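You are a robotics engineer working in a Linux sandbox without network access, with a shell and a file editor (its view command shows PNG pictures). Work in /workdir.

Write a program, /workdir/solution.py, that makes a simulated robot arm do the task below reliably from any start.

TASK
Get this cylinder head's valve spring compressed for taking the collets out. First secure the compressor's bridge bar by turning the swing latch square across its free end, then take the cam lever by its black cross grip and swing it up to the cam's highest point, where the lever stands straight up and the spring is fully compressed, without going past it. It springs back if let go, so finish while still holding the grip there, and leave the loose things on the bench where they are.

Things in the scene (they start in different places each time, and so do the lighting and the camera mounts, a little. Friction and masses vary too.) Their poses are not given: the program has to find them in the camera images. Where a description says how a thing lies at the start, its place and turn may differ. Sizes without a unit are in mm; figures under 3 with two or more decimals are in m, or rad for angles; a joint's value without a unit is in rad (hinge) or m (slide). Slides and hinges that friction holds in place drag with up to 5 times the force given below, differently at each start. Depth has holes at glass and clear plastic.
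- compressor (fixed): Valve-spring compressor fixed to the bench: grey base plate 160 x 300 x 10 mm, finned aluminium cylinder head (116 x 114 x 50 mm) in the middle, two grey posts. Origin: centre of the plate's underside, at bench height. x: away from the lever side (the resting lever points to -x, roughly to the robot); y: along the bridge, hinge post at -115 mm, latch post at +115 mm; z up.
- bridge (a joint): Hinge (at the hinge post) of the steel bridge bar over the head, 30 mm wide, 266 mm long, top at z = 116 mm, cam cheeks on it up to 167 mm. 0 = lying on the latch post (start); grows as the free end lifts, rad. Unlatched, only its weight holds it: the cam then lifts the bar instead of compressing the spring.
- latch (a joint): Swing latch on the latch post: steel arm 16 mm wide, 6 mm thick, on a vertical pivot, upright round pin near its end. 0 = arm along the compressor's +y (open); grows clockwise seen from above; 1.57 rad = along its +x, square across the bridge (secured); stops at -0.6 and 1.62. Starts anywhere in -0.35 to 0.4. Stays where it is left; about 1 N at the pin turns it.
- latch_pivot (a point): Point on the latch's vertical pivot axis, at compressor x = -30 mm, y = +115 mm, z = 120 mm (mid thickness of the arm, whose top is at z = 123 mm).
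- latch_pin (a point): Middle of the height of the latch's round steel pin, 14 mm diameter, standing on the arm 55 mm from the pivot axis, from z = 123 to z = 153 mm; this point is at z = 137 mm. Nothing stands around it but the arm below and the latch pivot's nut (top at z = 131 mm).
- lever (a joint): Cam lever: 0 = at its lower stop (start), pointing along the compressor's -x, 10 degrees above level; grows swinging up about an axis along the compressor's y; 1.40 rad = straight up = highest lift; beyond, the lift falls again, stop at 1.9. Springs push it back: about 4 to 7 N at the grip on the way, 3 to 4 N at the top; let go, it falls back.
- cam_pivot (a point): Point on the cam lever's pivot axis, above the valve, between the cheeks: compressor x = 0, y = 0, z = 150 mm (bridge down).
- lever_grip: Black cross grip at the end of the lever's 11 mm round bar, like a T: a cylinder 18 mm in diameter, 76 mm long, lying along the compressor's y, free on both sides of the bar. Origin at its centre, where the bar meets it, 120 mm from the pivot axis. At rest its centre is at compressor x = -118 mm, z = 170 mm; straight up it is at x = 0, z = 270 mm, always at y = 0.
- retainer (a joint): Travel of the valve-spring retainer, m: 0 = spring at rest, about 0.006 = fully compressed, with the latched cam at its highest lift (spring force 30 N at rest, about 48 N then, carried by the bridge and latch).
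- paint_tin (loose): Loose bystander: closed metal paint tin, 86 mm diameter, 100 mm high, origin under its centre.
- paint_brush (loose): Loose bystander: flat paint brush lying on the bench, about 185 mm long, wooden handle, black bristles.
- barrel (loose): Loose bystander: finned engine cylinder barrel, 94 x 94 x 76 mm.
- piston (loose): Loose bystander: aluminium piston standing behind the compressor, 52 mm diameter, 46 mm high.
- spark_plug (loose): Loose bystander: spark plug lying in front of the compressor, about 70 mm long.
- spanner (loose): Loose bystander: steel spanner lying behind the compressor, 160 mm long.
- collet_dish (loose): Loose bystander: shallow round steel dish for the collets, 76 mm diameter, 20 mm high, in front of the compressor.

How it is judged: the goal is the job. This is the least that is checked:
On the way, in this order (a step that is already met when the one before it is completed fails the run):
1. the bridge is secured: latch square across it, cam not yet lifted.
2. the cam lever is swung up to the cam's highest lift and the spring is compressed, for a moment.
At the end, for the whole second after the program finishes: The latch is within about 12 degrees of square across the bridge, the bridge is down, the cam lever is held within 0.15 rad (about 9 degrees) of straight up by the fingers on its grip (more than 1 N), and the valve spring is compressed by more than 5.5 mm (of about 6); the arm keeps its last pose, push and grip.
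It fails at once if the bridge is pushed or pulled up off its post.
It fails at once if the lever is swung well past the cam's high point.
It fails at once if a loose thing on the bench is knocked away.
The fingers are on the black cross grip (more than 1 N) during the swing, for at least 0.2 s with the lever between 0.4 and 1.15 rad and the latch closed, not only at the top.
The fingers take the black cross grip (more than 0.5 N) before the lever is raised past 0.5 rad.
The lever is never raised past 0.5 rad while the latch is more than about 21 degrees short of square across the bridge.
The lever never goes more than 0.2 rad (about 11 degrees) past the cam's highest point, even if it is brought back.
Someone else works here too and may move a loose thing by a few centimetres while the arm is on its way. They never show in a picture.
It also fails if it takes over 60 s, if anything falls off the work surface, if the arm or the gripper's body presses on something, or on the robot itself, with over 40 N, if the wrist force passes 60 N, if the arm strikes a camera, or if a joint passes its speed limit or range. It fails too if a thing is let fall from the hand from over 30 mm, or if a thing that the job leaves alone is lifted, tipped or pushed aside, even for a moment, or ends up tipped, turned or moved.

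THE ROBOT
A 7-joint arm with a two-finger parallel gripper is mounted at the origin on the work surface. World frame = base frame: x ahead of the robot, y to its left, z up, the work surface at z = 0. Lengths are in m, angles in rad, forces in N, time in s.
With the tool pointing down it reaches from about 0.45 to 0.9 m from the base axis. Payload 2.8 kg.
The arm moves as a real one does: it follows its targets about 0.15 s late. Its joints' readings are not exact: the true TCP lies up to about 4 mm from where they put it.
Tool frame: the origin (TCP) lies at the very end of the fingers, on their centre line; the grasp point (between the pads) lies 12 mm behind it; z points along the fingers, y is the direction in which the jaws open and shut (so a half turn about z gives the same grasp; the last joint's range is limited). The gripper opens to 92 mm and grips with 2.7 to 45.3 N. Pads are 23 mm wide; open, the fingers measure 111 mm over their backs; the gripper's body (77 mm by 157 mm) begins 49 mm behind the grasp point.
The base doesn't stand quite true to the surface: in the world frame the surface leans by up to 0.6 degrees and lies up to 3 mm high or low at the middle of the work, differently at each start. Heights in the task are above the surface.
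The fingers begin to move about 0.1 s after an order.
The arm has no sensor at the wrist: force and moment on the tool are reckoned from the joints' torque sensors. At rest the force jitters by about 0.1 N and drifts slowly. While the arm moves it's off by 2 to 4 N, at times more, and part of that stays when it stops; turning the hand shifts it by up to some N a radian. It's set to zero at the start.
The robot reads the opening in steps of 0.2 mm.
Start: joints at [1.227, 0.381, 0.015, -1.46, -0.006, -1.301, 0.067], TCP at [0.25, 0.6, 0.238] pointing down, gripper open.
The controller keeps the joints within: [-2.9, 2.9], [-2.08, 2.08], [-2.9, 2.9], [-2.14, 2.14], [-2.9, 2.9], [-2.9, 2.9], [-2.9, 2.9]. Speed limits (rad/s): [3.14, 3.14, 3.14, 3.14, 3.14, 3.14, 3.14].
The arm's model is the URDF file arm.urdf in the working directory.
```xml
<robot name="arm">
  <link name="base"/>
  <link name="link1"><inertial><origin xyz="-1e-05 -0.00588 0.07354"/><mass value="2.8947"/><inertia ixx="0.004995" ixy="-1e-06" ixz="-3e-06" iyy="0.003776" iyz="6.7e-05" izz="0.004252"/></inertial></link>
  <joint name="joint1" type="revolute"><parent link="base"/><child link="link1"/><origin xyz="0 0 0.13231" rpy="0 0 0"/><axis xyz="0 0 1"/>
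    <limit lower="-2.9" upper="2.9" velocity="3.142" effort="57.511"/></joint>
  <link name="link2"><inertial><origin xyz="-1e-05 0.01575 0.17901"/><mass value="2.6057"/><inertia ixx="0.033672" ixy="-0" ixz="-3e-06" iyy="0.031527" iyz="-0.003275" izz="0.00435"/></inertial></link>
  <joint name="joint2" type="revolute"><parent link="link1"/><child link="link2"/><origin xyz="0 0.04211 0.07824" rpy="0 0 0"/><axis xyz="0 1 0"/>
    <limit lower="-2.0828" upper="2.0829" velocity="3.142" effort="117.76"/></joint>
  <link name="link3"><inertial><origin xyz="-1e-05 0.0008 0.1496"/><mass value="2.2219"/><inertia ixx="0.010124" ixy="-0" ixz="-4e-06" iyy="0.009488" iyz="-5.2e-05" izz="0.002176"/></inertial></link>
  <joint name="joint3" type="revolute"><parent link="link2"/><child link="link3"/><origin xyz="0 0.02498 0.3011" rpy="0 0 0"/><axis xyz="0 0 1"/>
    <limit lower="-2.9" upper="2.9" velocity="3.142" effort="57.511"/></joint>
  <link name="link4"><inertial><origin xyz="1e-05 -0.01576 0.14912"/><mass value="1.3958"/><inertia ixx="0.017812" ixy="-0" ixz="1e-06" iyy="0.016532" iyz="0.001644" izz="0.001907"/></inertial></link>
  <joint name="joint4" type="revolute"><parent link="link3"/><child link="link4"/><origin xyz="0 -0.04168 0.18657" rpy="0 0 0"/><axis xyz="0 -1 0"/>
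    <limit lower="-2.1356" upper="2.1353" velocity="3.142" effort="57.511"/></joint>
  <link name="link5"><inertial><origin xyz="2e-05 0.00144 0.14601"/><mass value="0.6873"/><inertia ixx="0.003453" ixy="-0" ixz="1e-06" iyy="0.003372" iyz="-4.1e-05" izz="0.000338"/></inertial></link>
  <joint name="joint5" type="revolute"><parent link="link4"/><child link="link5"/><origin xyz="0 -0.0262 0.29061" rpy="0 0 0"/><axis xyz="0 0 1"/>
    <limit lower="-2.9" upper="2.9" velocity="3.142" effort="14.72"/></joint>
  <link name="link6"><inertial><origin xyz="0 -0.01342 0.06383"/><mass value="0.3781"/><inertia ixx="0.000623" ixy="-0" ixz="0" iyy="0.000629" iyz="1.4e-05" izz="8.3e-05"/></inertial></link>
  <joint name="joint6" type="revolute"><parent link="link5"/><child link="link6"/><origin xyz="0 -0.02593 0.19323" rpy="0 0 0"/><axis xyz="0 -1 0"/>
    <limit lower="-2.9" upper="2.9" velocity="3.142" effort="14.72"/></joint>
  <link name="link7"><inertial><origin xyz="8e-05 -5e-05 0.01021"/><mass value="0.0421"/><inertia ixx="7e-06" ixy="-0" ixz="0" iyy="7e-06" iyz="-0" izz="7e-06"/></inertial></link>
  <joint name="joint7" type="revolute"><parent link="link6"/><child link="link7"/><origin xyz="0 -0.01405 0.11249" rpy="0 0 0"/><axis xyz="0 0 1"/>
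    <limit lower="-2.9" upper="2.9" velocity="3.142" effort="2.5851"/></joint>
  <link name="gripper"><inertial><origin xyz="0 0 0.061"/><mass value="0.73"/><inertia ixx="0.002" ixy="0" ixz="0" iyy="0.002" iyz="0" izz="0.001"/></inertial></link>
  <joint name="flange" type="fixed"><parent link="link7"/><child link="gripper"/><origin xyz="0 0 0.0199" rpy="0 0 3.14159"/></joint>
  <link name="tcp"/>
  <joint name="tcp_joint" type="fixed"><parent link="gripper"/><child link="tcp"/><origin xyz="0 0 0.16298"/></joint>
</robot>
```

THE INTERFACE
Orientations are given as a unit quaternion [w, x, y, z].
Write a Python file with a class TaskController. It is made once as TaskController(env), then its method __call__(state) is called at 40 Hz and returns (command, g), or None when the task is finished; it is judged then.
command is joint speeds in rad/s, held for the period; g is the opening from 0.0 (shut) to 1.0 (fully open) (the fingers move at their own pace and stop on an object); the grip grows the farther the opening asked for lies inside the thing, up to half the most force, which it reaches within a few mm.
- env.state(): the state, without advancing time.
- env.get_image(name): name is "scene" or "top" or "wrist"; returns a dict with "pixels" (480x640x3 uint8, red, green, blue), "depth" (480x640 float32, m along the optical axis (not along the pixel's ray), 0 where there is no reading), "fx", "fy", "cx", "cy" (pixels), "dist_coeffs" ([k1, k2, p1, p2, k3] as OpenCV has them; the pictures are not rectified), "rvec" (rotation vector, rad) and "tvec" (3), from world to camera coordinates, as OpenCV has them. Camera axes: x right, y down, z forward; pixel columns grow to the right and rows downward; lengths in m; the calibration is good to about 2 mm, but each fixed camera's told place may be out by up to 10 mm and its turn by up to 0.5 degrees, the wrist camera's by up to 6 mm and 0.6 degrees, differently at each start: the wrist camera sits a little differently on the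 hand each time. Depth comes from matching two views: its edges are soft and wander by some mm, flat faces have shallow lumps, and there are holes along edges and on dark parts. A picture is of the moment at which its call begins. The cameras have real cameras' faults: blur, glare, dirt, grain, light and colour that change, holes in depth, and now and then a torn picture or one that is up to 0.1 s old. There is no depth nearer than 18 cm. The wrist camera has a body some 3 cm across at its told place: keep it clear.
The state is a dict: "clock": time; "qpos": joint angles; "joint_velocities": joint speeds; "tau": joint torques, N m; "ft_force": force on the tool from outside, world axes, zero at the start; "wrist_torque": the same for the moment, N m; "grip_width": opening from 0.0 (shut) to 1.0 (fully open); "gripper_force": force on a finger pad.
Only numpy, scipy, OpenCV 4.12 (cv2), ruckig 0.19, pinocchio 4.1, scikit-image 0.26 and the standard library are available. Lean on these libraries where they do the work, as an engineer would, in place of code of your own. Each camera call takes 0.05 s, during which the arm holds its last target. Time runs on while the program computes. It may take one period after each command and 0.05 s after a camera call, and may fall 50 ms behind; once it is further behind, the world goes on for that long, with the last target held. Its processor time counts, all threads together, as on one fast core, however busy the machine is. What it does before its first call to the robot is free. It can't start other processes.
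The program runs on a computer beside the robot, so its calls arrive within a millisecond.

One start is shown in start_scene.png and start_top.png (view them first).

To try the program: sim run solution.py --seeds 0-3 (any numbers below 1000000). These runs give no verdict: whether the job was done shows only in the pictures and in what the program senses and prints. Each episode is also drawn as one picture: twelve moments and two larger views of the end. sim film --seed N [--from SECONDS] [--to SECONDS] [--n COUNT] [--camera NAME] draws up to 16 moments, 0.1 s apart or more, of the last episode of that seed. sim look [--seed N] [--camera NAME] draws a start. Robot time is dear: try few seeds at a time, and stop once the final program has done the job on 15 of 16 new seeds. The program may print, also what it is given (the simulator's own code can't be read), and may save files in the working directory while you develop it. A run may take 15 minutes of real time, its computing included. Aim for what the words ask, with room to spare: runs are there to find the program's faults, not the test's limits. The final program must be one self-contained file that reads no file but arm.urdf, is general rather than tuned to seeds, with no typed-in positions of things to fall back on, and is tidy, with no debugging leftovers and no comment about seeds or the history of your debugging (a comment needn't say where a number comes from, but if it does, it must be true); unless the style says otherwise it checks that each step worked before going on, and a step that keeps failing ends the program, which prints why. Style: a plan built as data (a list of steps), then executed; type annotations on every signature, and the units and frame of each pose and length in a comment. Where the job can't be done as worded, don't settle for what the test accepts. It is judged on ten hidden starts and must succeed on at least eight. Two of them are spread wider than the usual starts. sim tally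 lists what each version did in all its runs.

View /workdir/start_scene.png

View /workdir/start_top.png

```bash
cd /workdir; ls -la; sim --help; cat arm.urdf | head -5; nproc; python -V
```

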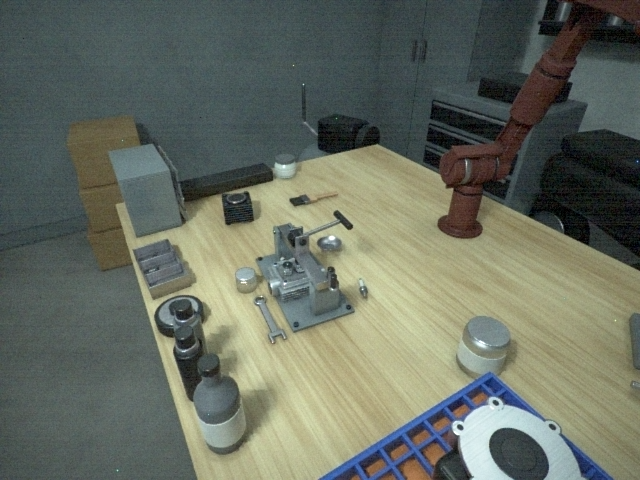

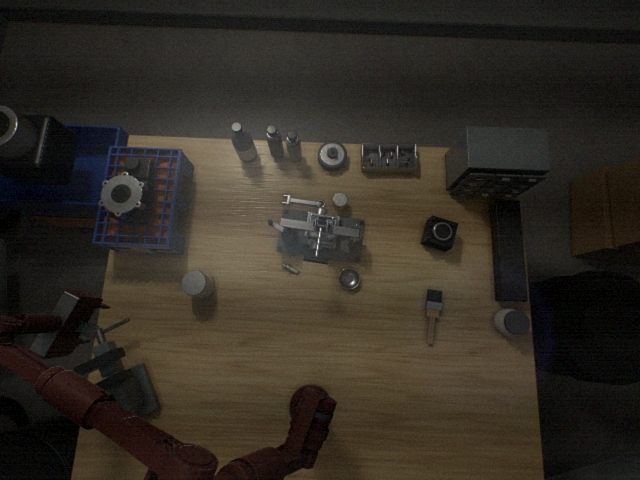

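```text
total 948
drwxr-xr-x  3 agent agent   4096 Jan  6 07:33 .
drwxr-xr-x 23 root  root    4096 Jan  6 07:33 ..
-rw-r--r--  1 agent agent   3458 Jan  1  1970 arm.urdf
drwxr-xr-x  2 agent agent   4096 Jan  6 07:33 pics
-rw-r--r--  1 agent agent 504946 Jan  1  1970 start_scene.png
-rw-r--r--  1 agent agent 445031 Jan  1  1970 start_top.png
usage: sim [-h] {run,look,film,tally} ...

positional arguments:
  {run,look,film,tally}

options:
  -h, --help            show this help message and exit
<robot name="arm">
  <link name="base"/>
  <link name="link1"><inertial><origin xyz="-1e-05 -0.00588 0.07354"/><mass value="2.8947"/><inertia ixx="0.004995" ixy="-1e-06" ixz="-3e-06" iyy="0.003776" iyz="6.7e-05" izz="0.004252"/></inertial></link>
  <joint name="joint1" type="revolute"><parent link="base"/><child link="link1"/><origin xyz="0 0 0.13231" rpy="0 0 0"/><axis xyz="0 0 1"/>
    <limit lower="-2.9" upper="2.9" velocity="3.142" effort="57.511"/></joint>
4
Python 3.13.15
```

```bash
cd /workdir; for c in run look film tally; do sim $c --help; done; ls pics; sim look --seed 1 --camera wrist; sim look --seed 2
```

```text
usage: sim run [-h] [--seeds SEEDS] [--film] program

positional arguments:
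  program

options:
  -h, --help     show this help message and exit
  --seeds SEEDS
  --film
usage: sim look [-h] [--seed SEED] [--camera CAMERA]

options:
  -h, --help       show this help message and exit
  --seed SEED
  --camera CAMERA
usage: sim film [-h] [--seed SEED] [--from START] [--to STOP] [--n N]
                [--camera CAMERA]

options:
  -h, --help       show this help message and exit
  --seed SEED
  --from START
  --to STOP
  --n N
  --camera CAMERA
usage: sim tally [-h] [program]

positional arguments:
  program

options:
  -h, --help  show this help message and exit
picture: /workdir/pics/look_1.png
picture: /workdir/pics/look_2.png
```

View /workdir/pics/look_1.png

View /workdir/pics/look_2.png

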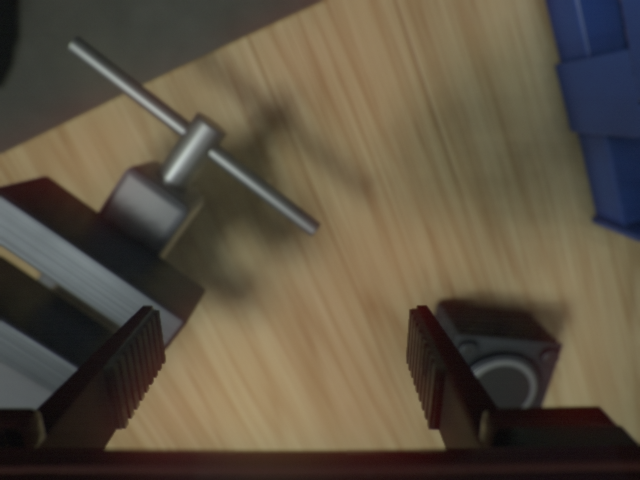

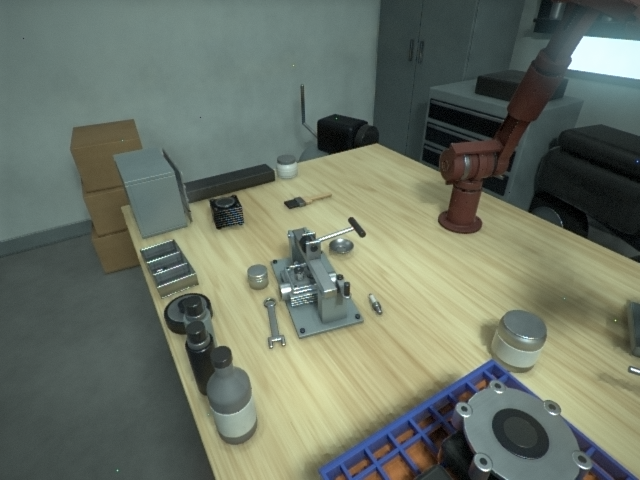

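```bash
cd /workdir; mkdir -p dev data; cat > dev/probe0.py <<'E'
import numpy as np, pickle, time, os
class TaskController:
    def __init__(s, env): s.env=env
    def __call__(s, st):
        d={n:s.env.get_image(n) for n in ("scene","top","wrist")}
        d['top2']=s.env.get_image('top'); d['scene2']=s.env.get_image('scene')
        d['state']=st
        print(st)
        for n in ("scene","top","wrist"): print(n,{k:v for k,v in d[n].items() if k not in('pixels','depth')})
        i=0
        while os.path.exists(f'/workdir/data/p0_{i}.pkl'): i+=1
        pickle.dump(d,open(f'/workdir/data/p0_{i}.pkl','wb'))
        return None
E
sim run dev/probe0.py --seeds 0-3; ls data
```

```text
seed 0: ran (1.55 s)
  peaks (forces smoothed over 0.04 s; joint_speed as a share of its limit): {'wrist_N': 0.01, 'joint_speed': 0.0}
  printed:
    {'clock': 0.0, 'qpos': array([ 1.22702634,  0.38090764,  0.01771831, -1.45998515, -0.00306937,
           -1.29827534,  0.06814577]), 'joint_velocities': array([-0.00059219, -0.00041186, -0.00063238,  0.00052332,  0.00076994,
            0.00137587, -0.00032499]), 'tau': array([-1.10773065e-01, -2.51471381e+01, -1.01591978e+00,  1.20135467e+01,
           -5.48854791e-01, -2.23510464e-02,  1.36316926e-02]), 'ft_force': array([0., 0., 0.]), 'wrist_torque': array([-0.00263777, -0.00170621, -0.00396763]), 'gripper_force': 0.0, 'grip_width': 1.0003930989298975}
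    scene {'fx': 381.75, 'fy': 381.37, 'cx': 312.84, 'cy': 238.35, 'dist_coeffs': array([0., 0., 0., 0., 0.]), 'rvec': array([ 0.65868492,  2.50387636, -1.28834744]), 'tvec': array([ 0.45574036, -0.04232696,  1.26113752])}
    top {'fx': 349.21333333333337, 'fy': 349.21333333333337, 'cx': 317.3733333333333, 'cy': 245.17999999999998, 'dist_coeffs': array([0., 0., 0., 0., 0.]), 'rvec': array([ 2.07897592, -2.14083964,  0.21369904]), 'tvec': array([-0.01509302,  0.55242949,  1.15393496])}
    wrist {'fx': 428.24, 'fy': 428.8, 'cx': 319.5, 'cy': 239.5, 'dist_coeffs': array([-0.09101,  0.055  ,  0.     ,  0.     ,  0.     ]), 'rvec': array([-2.79219577,  0.55758605,  0.08946977]), 'tvec': array([-0.00540759,  0.58481945,  0.57893681])}
seed 1: ran (1.55 s)
  peaks (forces smoothed over 0.04 s; joint_speed as a share of its limit): {'wrist_N': 0.22, 'joint_speed': 0.0}
  printed:
    {'clock': 0.0, 'qpos': array([ 1.22915805,  0.38090728,  0.01769278, -1.4599828 , -0.0031224 ,
           -1.29831858,  0.06802821]), 'joint_velocities': array([ 5.82574048e-05, -9.60097761e-05,  7.51173501e-04,  1.09479173e-03,
            7.69385211e-05,  1.09791385e-04, -8.17917819e-04]), 'tau': array([-2.98395302e-01, -2.49413394e+01, -1.03654355e+00,  1.20553511e+01,
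           -5.41280686e-01,  9.04344637e-04,  1.35641873e-02]), 'ft_force': array([0., 0., 0.]), 'wrist_torque': array([ 0.00391529, -0.00895801,  0.00265032]), 'gripper_force': 0.0, 'grip_width': 1.0003930989298975}
    scene {'fx': 381.75, 'fy': 381.37, 'cx': 312.84, 'cy': 238.35, 'dist_coeffs': array([0., 0., 0., 0., 0.]), 'rvec': array([ 0.67735871,  2.4738771 , -1.30705744]), 'tvec': array([ 0.45271735, -0.05911318,  1.23219267])}
    top {'fx': 349.21333333333337, 'fy': 349.21333333333337, 'cx': 317.3733333333333, 'cy': 245.17999999999998, 'dist_coeffs': array([0., 0., 0., 0., 0.]), 'rvec': array([ 2.06511733, -2.15226391,  0.21170748]), 'tvec': array([0.01181084, 0.54354823, 1.17303449])}
    wrist {'fx': 428.24, 'fy': 428.8, 'cx': 319.5, 'cy': 239.5, 'dist_coeffs': array([-0.09101,  0.055  ,  0.     ,  0.     ,  0.     ]), 'rvec': array([-2.7927212 ,  0.55432305,  0.0888976 ]), 'tvec': array([-0.00551998,  0.58478292,  0.57896597])}
seed 2: ran (1.55 s)
  peaks (forces smoothed over 0.04 s; joint_speed as a share of its limit): {'wrist_N': 0.01, 'joint_speed': 0.0}
  printed:
    {'clock': 0.0, 'qpos': array([ 1.22614523,  0.38090848,  0.01770295, -1.45998697, -0.00584108,
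           -1.30082877,  0.06819172]), 'joint_velocities': array([ 3.74796123e-04, -1.67035816e-05,  1.56693905e-04, -7.84055583e-05,
           -1.87036806e-04,  3.59413330e-04,  1.24895594e-04]), 'tau': array([-7.45331596e-02, -2.51920853e+01, -1.00648038e+00,  1.19982658e+01,
           -8.25737617e-01, -2.79323833e-01,  6.46208842e-03]), 'ft_force': array([0., 0., 0.]), 'wrist_torque': array([ 0.00098605,  0.00514431, -0.00280178]), 'gripper_force': 0.0, 'grip_width': 1.0003930989298975}
    scene {'fx': 381.75, 'fy': 381.37, 'cx': 312.84, 'cy': 238.35, 'dist_coeffs': array([0., 0., 0., 0., 0.]), 'rvec': array([ 0.69519267,  2.49950053, -1.32211499]), 'tvec': array([ 0.4761748 , -0.06546288,  1.2591241 ])}
    top {'fx': 349.21333333333337, 'fy': 349.21333333333337, 'cx': 317.3733333333333, 'cy': 245.17999999999998, 'dist_coeffs': array([0., 0., 0., 0., 0.]), 'rvec': array([ 1.99482064, -2.22008131,  0.23360908]), 'tvec': array([0.02993833, 0.55552975, 1.17513621])}
    wrist {'fx': 428.24, 'fy': 428.8, 'cx': 319.5, 'cy': 239.5, 'dist_coeffs': array([-0.09101,  0.055  ,  0.     ,  0.     ,  0.     ]), 'rvec': array([-2.78927337,  0.55792003,  0.08611115]), 'tvec': array([-0.00737101,  0.58312151,  0.5801706 ])}
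seed 3: ran (1.55 s)
  peaks (forces smoothed over 0.04 s; joint_speed as a share of its limit): {'wrist_N': 0.01, 'joint_speed': 0.0}
  printed:
    {'clock': 0.0, 'qpos': array([ 1.22555663,  0.38371317,  0.01763765, -1.45999506, -0.00310489,
           -1.29826241,  0.06760599]), 'joint_velocities': array([-5.94007215e-05,  3.68061996e-04, -4.62515028e-04,  3.54938778e-04,
           -1.90189212e-04, -7.19972420e-04, -2.20777630e-04]), 'tau': array([ 1.90195958e-01, -2.11450664e+01, -8.72664315e-01,  1.19897476e+01,
           -5.21117770e-01, -2.63181474e-02,  1.54175611e-02]), 'ft_force': array([0., 0., 0.]), 'wrist_torque': array([-0.0026058 , -0.00362253, -0.00553948]), 'gripper_force': 0.0, 'grip_width': 1.0003930989298975}
    scene {'fx': 381.75, 'fy': 381.37, 'cx': 312.84, 'cy': 238.35, 'dist_coeffs': array([0., 0., 0., 0., 0.]), 'rvec': array([ 0.69155239,  2.5034872 , -1.31450796]), 'tvec': array([ 0.47755693, -0.062745  ,  1.2487336 ])}
    top {'fx': 349.21333333333337, 'fy': 349.21333333333337, 'cx': 317.3733333333333, 'cy': 245.17999999999998, 'dist_coeffs': array([0., 0., 0., 0., 0.]), 'rvec': array([ 2.14136942, -2.0934405 ,  0.19300018]), 'tvec': array([-0.01852553,  0.52850327,  1.18458561])}
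    wrist {'fx': 428.24, 'fy': 428.8, 'cx': 319.5, 'cy': 239.5, 'dist_coeffs': array([-0.09101,  0.055  ,  0.     ,  0.     ,  0.     ]), 'rvec': array([-2.7891825 ,  0.55848491,  0.09010097]), 'tvec': array([-0.00581759,  0.58425252,  0.57876241])}
4 run
p0_0.pkl
p0_1.pkl
p0_2.pkl
p0_3.pkl
```

```bash
cd /workdir; cat > dev/common.py <<'E'
import numpy as np, cv2, pickle
def cloud(im):
    d=im['depth']; v,u=np.nonzero(d>0)
    K=np.array([[im['fx'],0,im['cx']],[0,im['fy'],im['cy']],[0,0,1]])
    n=cv2.undistortPoints(np.stack([u,v],1).astype(np.float32)[:,None],K,im['dist_coeffs'])[:,0]
    p=np.c_[n,np.ones(len(n))]*d[v,u][:,None]
    R=cv2.Rodrigues(im['rvec'])[0]
    return (p-im['tvec'])@R, im['pixels'][v,u]
def hmap(P,x0,x1,y0,y1,res,zmax=0.2,zmin=-0.01):
    H=np.full((int((x1-x0)/res),int((y1-y0)/res)),-1.0)
    i=((x1-P[:,0])/res).astype(int); j=((y1-P[:,1])/res).astype(int)
    m=(i>=0)&(j>=0)&(i<H.shape[0])&(j<H.shape[1])&(P[:,2]<0.3)
    np.maximum.at(H,(i[m],j[m]),P[m,2])
    c=cv2.applyColorMap((np.clip((H-zmin)/(zmax-zmin),0,1)*255).astype(np.uint8),cv2.COLORMAP_TURBO); c[H<-.5]=0
    return c
E
cat > dev/v0.py <<'E'
from common import *
import pinocchio as pin
m=pin.buildModelFromUrdf('arm.urdf'); da=m.createData()
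rows=[]
for i in range(4):
    d=pickle.load(open(f'data/p0_{i}.pkl','rb'))
    r=[]
    for n in('top','scene'):
        P,c=cloud(d[n]); r.append(cv2.resize(hmap(P,0.3,0.9,-0.4,0.4,0.004),None,fx=2.4,fy=2.4,interpolation=0))
    rows.append(np.vstack(r))
    pin.framesForwardKinematics(m,da,d['state']['qpos']); T=da.oMf[m.getFrameId('tcp')].homogeneous
    C=np.eye(4); C[:3,:3]=cv2.Rodrigues(d['wrist']['rvec'])[0]; C[:3,3]=d['wrist']['tvec']
    print(T.round(4)); print((np.linalg.inv(T)@np.linalg.inv(C)).round(4))
    for n in('top','scene'): print(-cv2.Rodrigues(d[n]['rvec'])[0].T@d[n]['tvec'])
cv2.imwrite('pics/v.png',np.hstack(rows))
E
python dev/v0.py
```

View /workdir/pics/v.png

```text
[[ 0.3824  0.924  -0.0026  0.2472]
 [ 0.924  -0.3824  0.0035  0.602 ]
 [ 0.0022 -0.0037 -1.      0.2382]
 [ 0.      0.      0.      1.    ]]
[[-0.     -0.9548 -0.2971  0.0791]
 [ 1.     -0.      0.      0.0083]
 [-0.     -0.2971  0.9548 -0.1422]
 [ 0.      0.      0.      1.    ]]
[ 0.29062811 -0.01405584  1.25973482]
[0.93829293 0.66509215 0.63561385]
[[ 3.847e-01  9.231e-01 -9.000e-04  2.495e-01]
 [ 9.231e-01 -3.847e-01  2.000e-04  6.004e-01]
 [-1.000e-04 -9.000e-04 -1.000e+00  2.383e-01]
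 [ 0.000e+00  0.000e+00  0.000e+00  1.000e+00]]
[[-1.000e-04 -9.548e-01 -2.972e-01  7.910e-02]
 [ 1.000e+00 -1.000e-04  0.000e+00  8.300e-03]
 [-1.000e-04 -2.972e-01  9.548e-01 -1.423e-01]
 [ 0.000e+00  0.000e+00  0.000e+00  1.000e+00]]
[ 0.29290825 -0.00849505  1.26672306]
[0.9453478  0.68974822 0.6685703 ]
[[ 3.854e-01  9.227e-01 -3.500e-03  2.494e-01]
 [ 9.227e-01 -3.854e-01  9.000e-04  6.012e-01]
 [-6.000e-04 -3.600e-03 -1.000e+00  2.364e-01]
 [ 0.000e+00  0.000e+00  0.000e+00  1.000e+00]]
[[-1.000e-04 -9.548e-01 -2.971e-01  7.910e-02]
 [ 1.000e+00 -1.000e-04  0.000e+00  8.300e-03]
 [-0.000e+00 -2.971e-01  9.548e-01 -1.422e-01]
 [ 0.000e+00  0.000e+00  0.000e+00  1.000e+00]]
[ 0.29514236 -0.01989521  1.26309031]
[0.94043016 0.67791282 0.66884863]
[[ 0.3845  0.9231 -0.0026  0.2484]
 [ 0.9231 -0.3845  0.0035  0.6015]
 [ 0.0022 -0.0038 -1.      0.2382]
 [ 0.      0.      0.      1.    ]]
[[-1.000e-04 -9.548e-01 -2.971e-01  7.910e-02]
 [ 1.000e+00 -1.000e-04  0.000e+00  8.300e-03]
 [-0.000e+00 -2.971e-01  9.548e-01 -1.422e-01]
 [ 0.000e+00  0.000e+00  0.000e+00  1.000e+00]]
[ 0.302869   -0.0337448   1.24261969]
[0.92861813 0.68116954 0.68821155]
```

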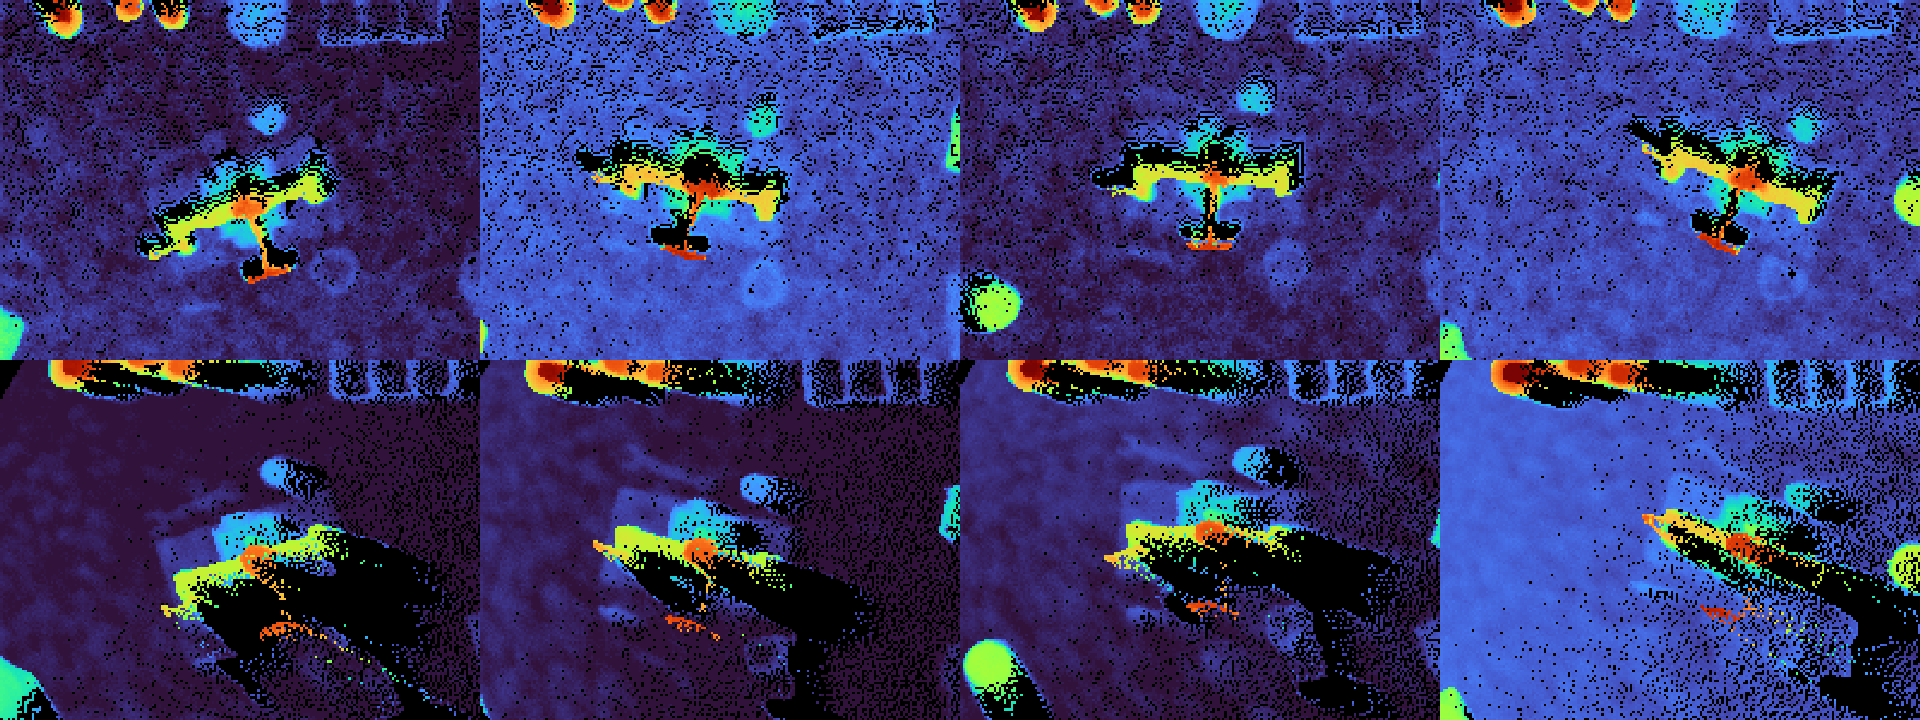

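```bash
cd /workdir; cat > dev/base.py <<'E'
import numpy as np, cv2, pinocchio as pin, ruckig
from scipy.spatial.transform import Rotation
DT=0.025
def cloud(im,stride=1):
    d=im['depth'][::stride,::stride]; v,u=np.nonzero(d>0)
    K=np.array([[im['fx'],0,im['cx']],[0,im['fy'],im['cy']],[0,0,1]])
    n=cv2.undistortPoints((np.stack([u,v],1)*stride).astype(np.float32)[:,None],K,im['dist_coeffs'])[:,0]
    p=np.c_[n,np.ones(len(n))]*d[v,u][:,None]
    R=cv2.Rodrigues(im['rvec'])[0]
    return (p-im['tvec'])@R
def bench(P):
    Q=P[np.abs(P[:,2])<0.04][::7]; A=np.c_[Q[:,:2],np.ones(len(Q))]
    c=np.array([0,0,np.median(Q[:,2])])
    for t in(0.015,0.008,0.005):
        m=np.abs(A@c-Q[:,2])<t; c=np.linalg.lstsq(A[m],Q[m,2],rcond=None)[0]
    return c
def coarse(im):
    P=cloud(im); P=P[(P[:,0]>0.25)&(P[:,0]<0.95)&(np.abs(P[:,1])<0.5)]
    c=bench(P); h=P[:,2]-P[:,:2]@c[:2]-c[2]
    res=0.005; n=(140,200)
    ij=((P[:,:2]-[0.25,-0.5])/res).astype(int)
    H=np.full(n,-1.0); np.maximum.at(H,(ij[:,0].clip(0,139),ij[:,1].clip(0,199)),h)
    M=np.where(H<-.5,0,np.where((H>0.09)&(H<0.2),1,-1)).astype(np.float32)
    g=np.arange(-36,37)*res; X,Y=np.meshgrid(g,g,indexing='ij'); best=(-1e9,)
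    for yaw in np.arange(-1.2,1.21,0.04):
        x=np.cos(yaw)*X+np.sin(yaw)*Y; y=-np.sin(yaw)*X+np.cos(yaw)*Y
        def shape(m): return ((abs(x)<.015+m)&(abs(y)<.133+m))|((x<0)&(x>-.118)&(abs(y)<.006+m))|((abs(x+.118)<.009+m)&(abs(y)<.038+m))
        a=shape(0); r=shape(0.035)&~shape(0.012)
        T=(a/a.sum()-r/r.sum()).astype(np.float32)/2
        S=cv2.filter2D(M,-1,T,borderType=cv2.BORDER_CONSTANT)
        i,j=np.unravel_index(S.argmax(),S.shape)
        if S[i,j]>best[0]: best=(S[i,j],0.25+(i+.5)*res,-0.5+(j+.5)*res,yaw)
    return best
class Kin:
    def __init__(s):
        s.m=pin.buildModelFromUrdf('arm.urdf'); s.d=s.m.createData(); s.f=s.m.getFrameId('tcp')
    def fk(s,q):
        pin.framesForwardKinematics(s.m,s.d,q); return s.d.oMf[s.f].homogeneous.copy()
    def ik(s,T,q):
        q=q.copy(); W=np.diag([1,1,.02,1,1,1,1])
        for _ in range(100):
            C=s.fk(q); e=np.r_[T[:3,3]-C[:3,3],pin.log3(T[:3,:3]@C[:3,:3].T)]
            if np.linalg.norm(e)<1e-6: break
            J=pin.computeFrameJacobian(s.m,s.d,q,s.f,pin.LOCAL_WORLD_ALIGNED)
            dq=W@J.T@np.linalg.solve(J@W@J.T+1e-6*np.eye(6),e); q+=dq*min(1,0.2/np.abs(dq).max())
        return q
def down(p,yaw):
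    T=np.eye(4); T[:3,:3]=Rotation.from_euler('z',yaw).as_matrix()@np.diag([1,-1,-1]); T[:3,3]=p; return T
E
cat > dev/t1.py <<'E'
from base import *
import pickle,time
for i in range(4):
    d=pickle.load(open(f'data/p0_{i}.pkl','rb')); t=time.time(); print(coarse(d['top']),coarse(d['top2']),time.time()-t)
    P=np.vstack([cloud(d['top']),cloud(d['scene'])]); r=np.hypot(P[:,0],P[:,1]); a=np.arctan2(P[:,1],P[:,0])
    for lo,hi in((0.2,.5),(.5,.8),(.8,1.0)):
        m=(r>.5)&(r<.78)&(a>lo)&(a<hi); print('  ',lo,hi,np.percentile(P[m,2],99.8))
E
python dev/t1.py
(cat dev/base.py; cat <<'E'
import pickle,os
class TaskController:
    def __init__(s,env):
        s.env=env; s.k=Kin(); s.gen=s.run(); s.log=[]
    def __call__(s,st):
        s.st=st
        r=next(s.gen,None)
        if r is not None: s.log.append((st,s.q.copy()))
        return r
    def mj(s,qg):
        i=ruckig.InputParameter(7); i.current_position=s.q; i.target_position=qg
        i.max_velocity=[1.0]*6+[2.0]; i.max_acceleration=[2.0]*6+[5]; i.max_jerk=[15]*6+[40]; i.synchronization=ruckig.Synchronization.Phase
        tr=ruckig.Trajectory(7); ruckig.Ruckig(7).calculate(i,tr)
        for t in np.arange(DT,tr.duration+DT,DT):
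            q=np.array(tr.at_time(min(t,tr.duration))[0]); v=(q-s.q)/DT; s.q=q; yield v,1.0
    def wait(s,t):
        for _ in range(int(t/DT)): yield np.zeros(7),1.0
    def run(s):
        s.q=s.st['qpos'].copy(); out=[]
        top=s.env.get_image('top'); sc,x,y,yaw=coarse(top); print(sc,x,y,yaw)
        T=s.k.fk(s.q); T[2,3]=0.38
        yield from s.mj(s.k.ik(T,s.q))
        R=Rotation.from_euler('z',yaw).as_matrix()
        for p,a in(((-.02,0,.36),1.57),((-.02,0.01,.28),1.57),((-.02,0.01,.28),0),((-.02,0.01,.28),-1.57),((-.02,0.11,.23),-1.57),((-.02,0.11,.23),0)):
            pw=np.array([x,y,0])+R@p
            q0=s.q.copy(); q0[0]=np.arctan2(pw[1],pw[0]); q0[6]=q0[0]-yaw-a
            yield from s.mj(s.k.ik(down(pw,yaw+a),q0)); yield from s.wait(0.6)
            out.append((s.st,s.env.get_image('wrist'),s.env.get_image('wrist')))
            print(s.st['clock'],(s.st['qpos']-s.q).round(4),s.st['ft_force'].round(2),s.q.round(2))
        i=0
        while os.path.exists(f'/workdir/data/p1_{i}.pkl'): i+=1
        pickle.dump(dict(top=top,views=out,log=s.log,c=(x,y,yaw)),open(f'/workdir/data/p1_{i}.pkl','wb'))
E
) > dev/probe1.py
```

```text
(np.float32(0.7660383), np.float64(0.5575), np.float64(-0.012500000000000011), np.float64(0.3200000000000014)) (np.float32(0.766976), np.float64(0.5625), np.float64(-0.017500000000000016), np.float64(0.28000000000000136)) 0.5832772254943848
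   0.2 0.5 0.10891756346741271
   0.5 0.8 0.149334284432406
   0.8 1.0 0.14852510156910678
(np.float32(0.70000273), np.float64(0.5925), np.float64(0.03749999999999998), np.float64(-0.19999999999999907)) (np.float32(0.7310843), np.float64(0.5925), np.float64(0.03749999999999998), np.float64(-0.19999999999999907)) 0.3733561038970947
   0.2 0.5 0.13286352952047972
   0.5 0.8 0.15549708135775717
   0.8 1.0 0.15093372249896245
(np.float32(0.7320696), np.float64(0.6125), np.float64(-0.022499999999999964), np.float64(-0.07999999999999896)) (np.float32(0.72496295), np.float64(0.6074999999999999), np.float64(-0.022499999999999964), np.float64(-0.039999999999998925)) 0.5413696765899658
   0.2 0.5 0.12677629776263447
   0.5 0.8 0.16147561990749815
   0.8 1.0 0.1580695823376156
(np.float32(0.7407845), np.float64(0.6025), np.float64(-0.10249999999999998), np.float64(-0.3599999999999992)) (np.float32(0.7596358), np.float64(0.6074999999999999), np.float64(-0.10249999999999998), np.float64(-0.3199999999999992)) 0.511075496673584
   0.2 0.5 0.017879786910496426
   0.5 0.8 0.16224681372308053
   0.8 1.0 0.16556134220797797
```

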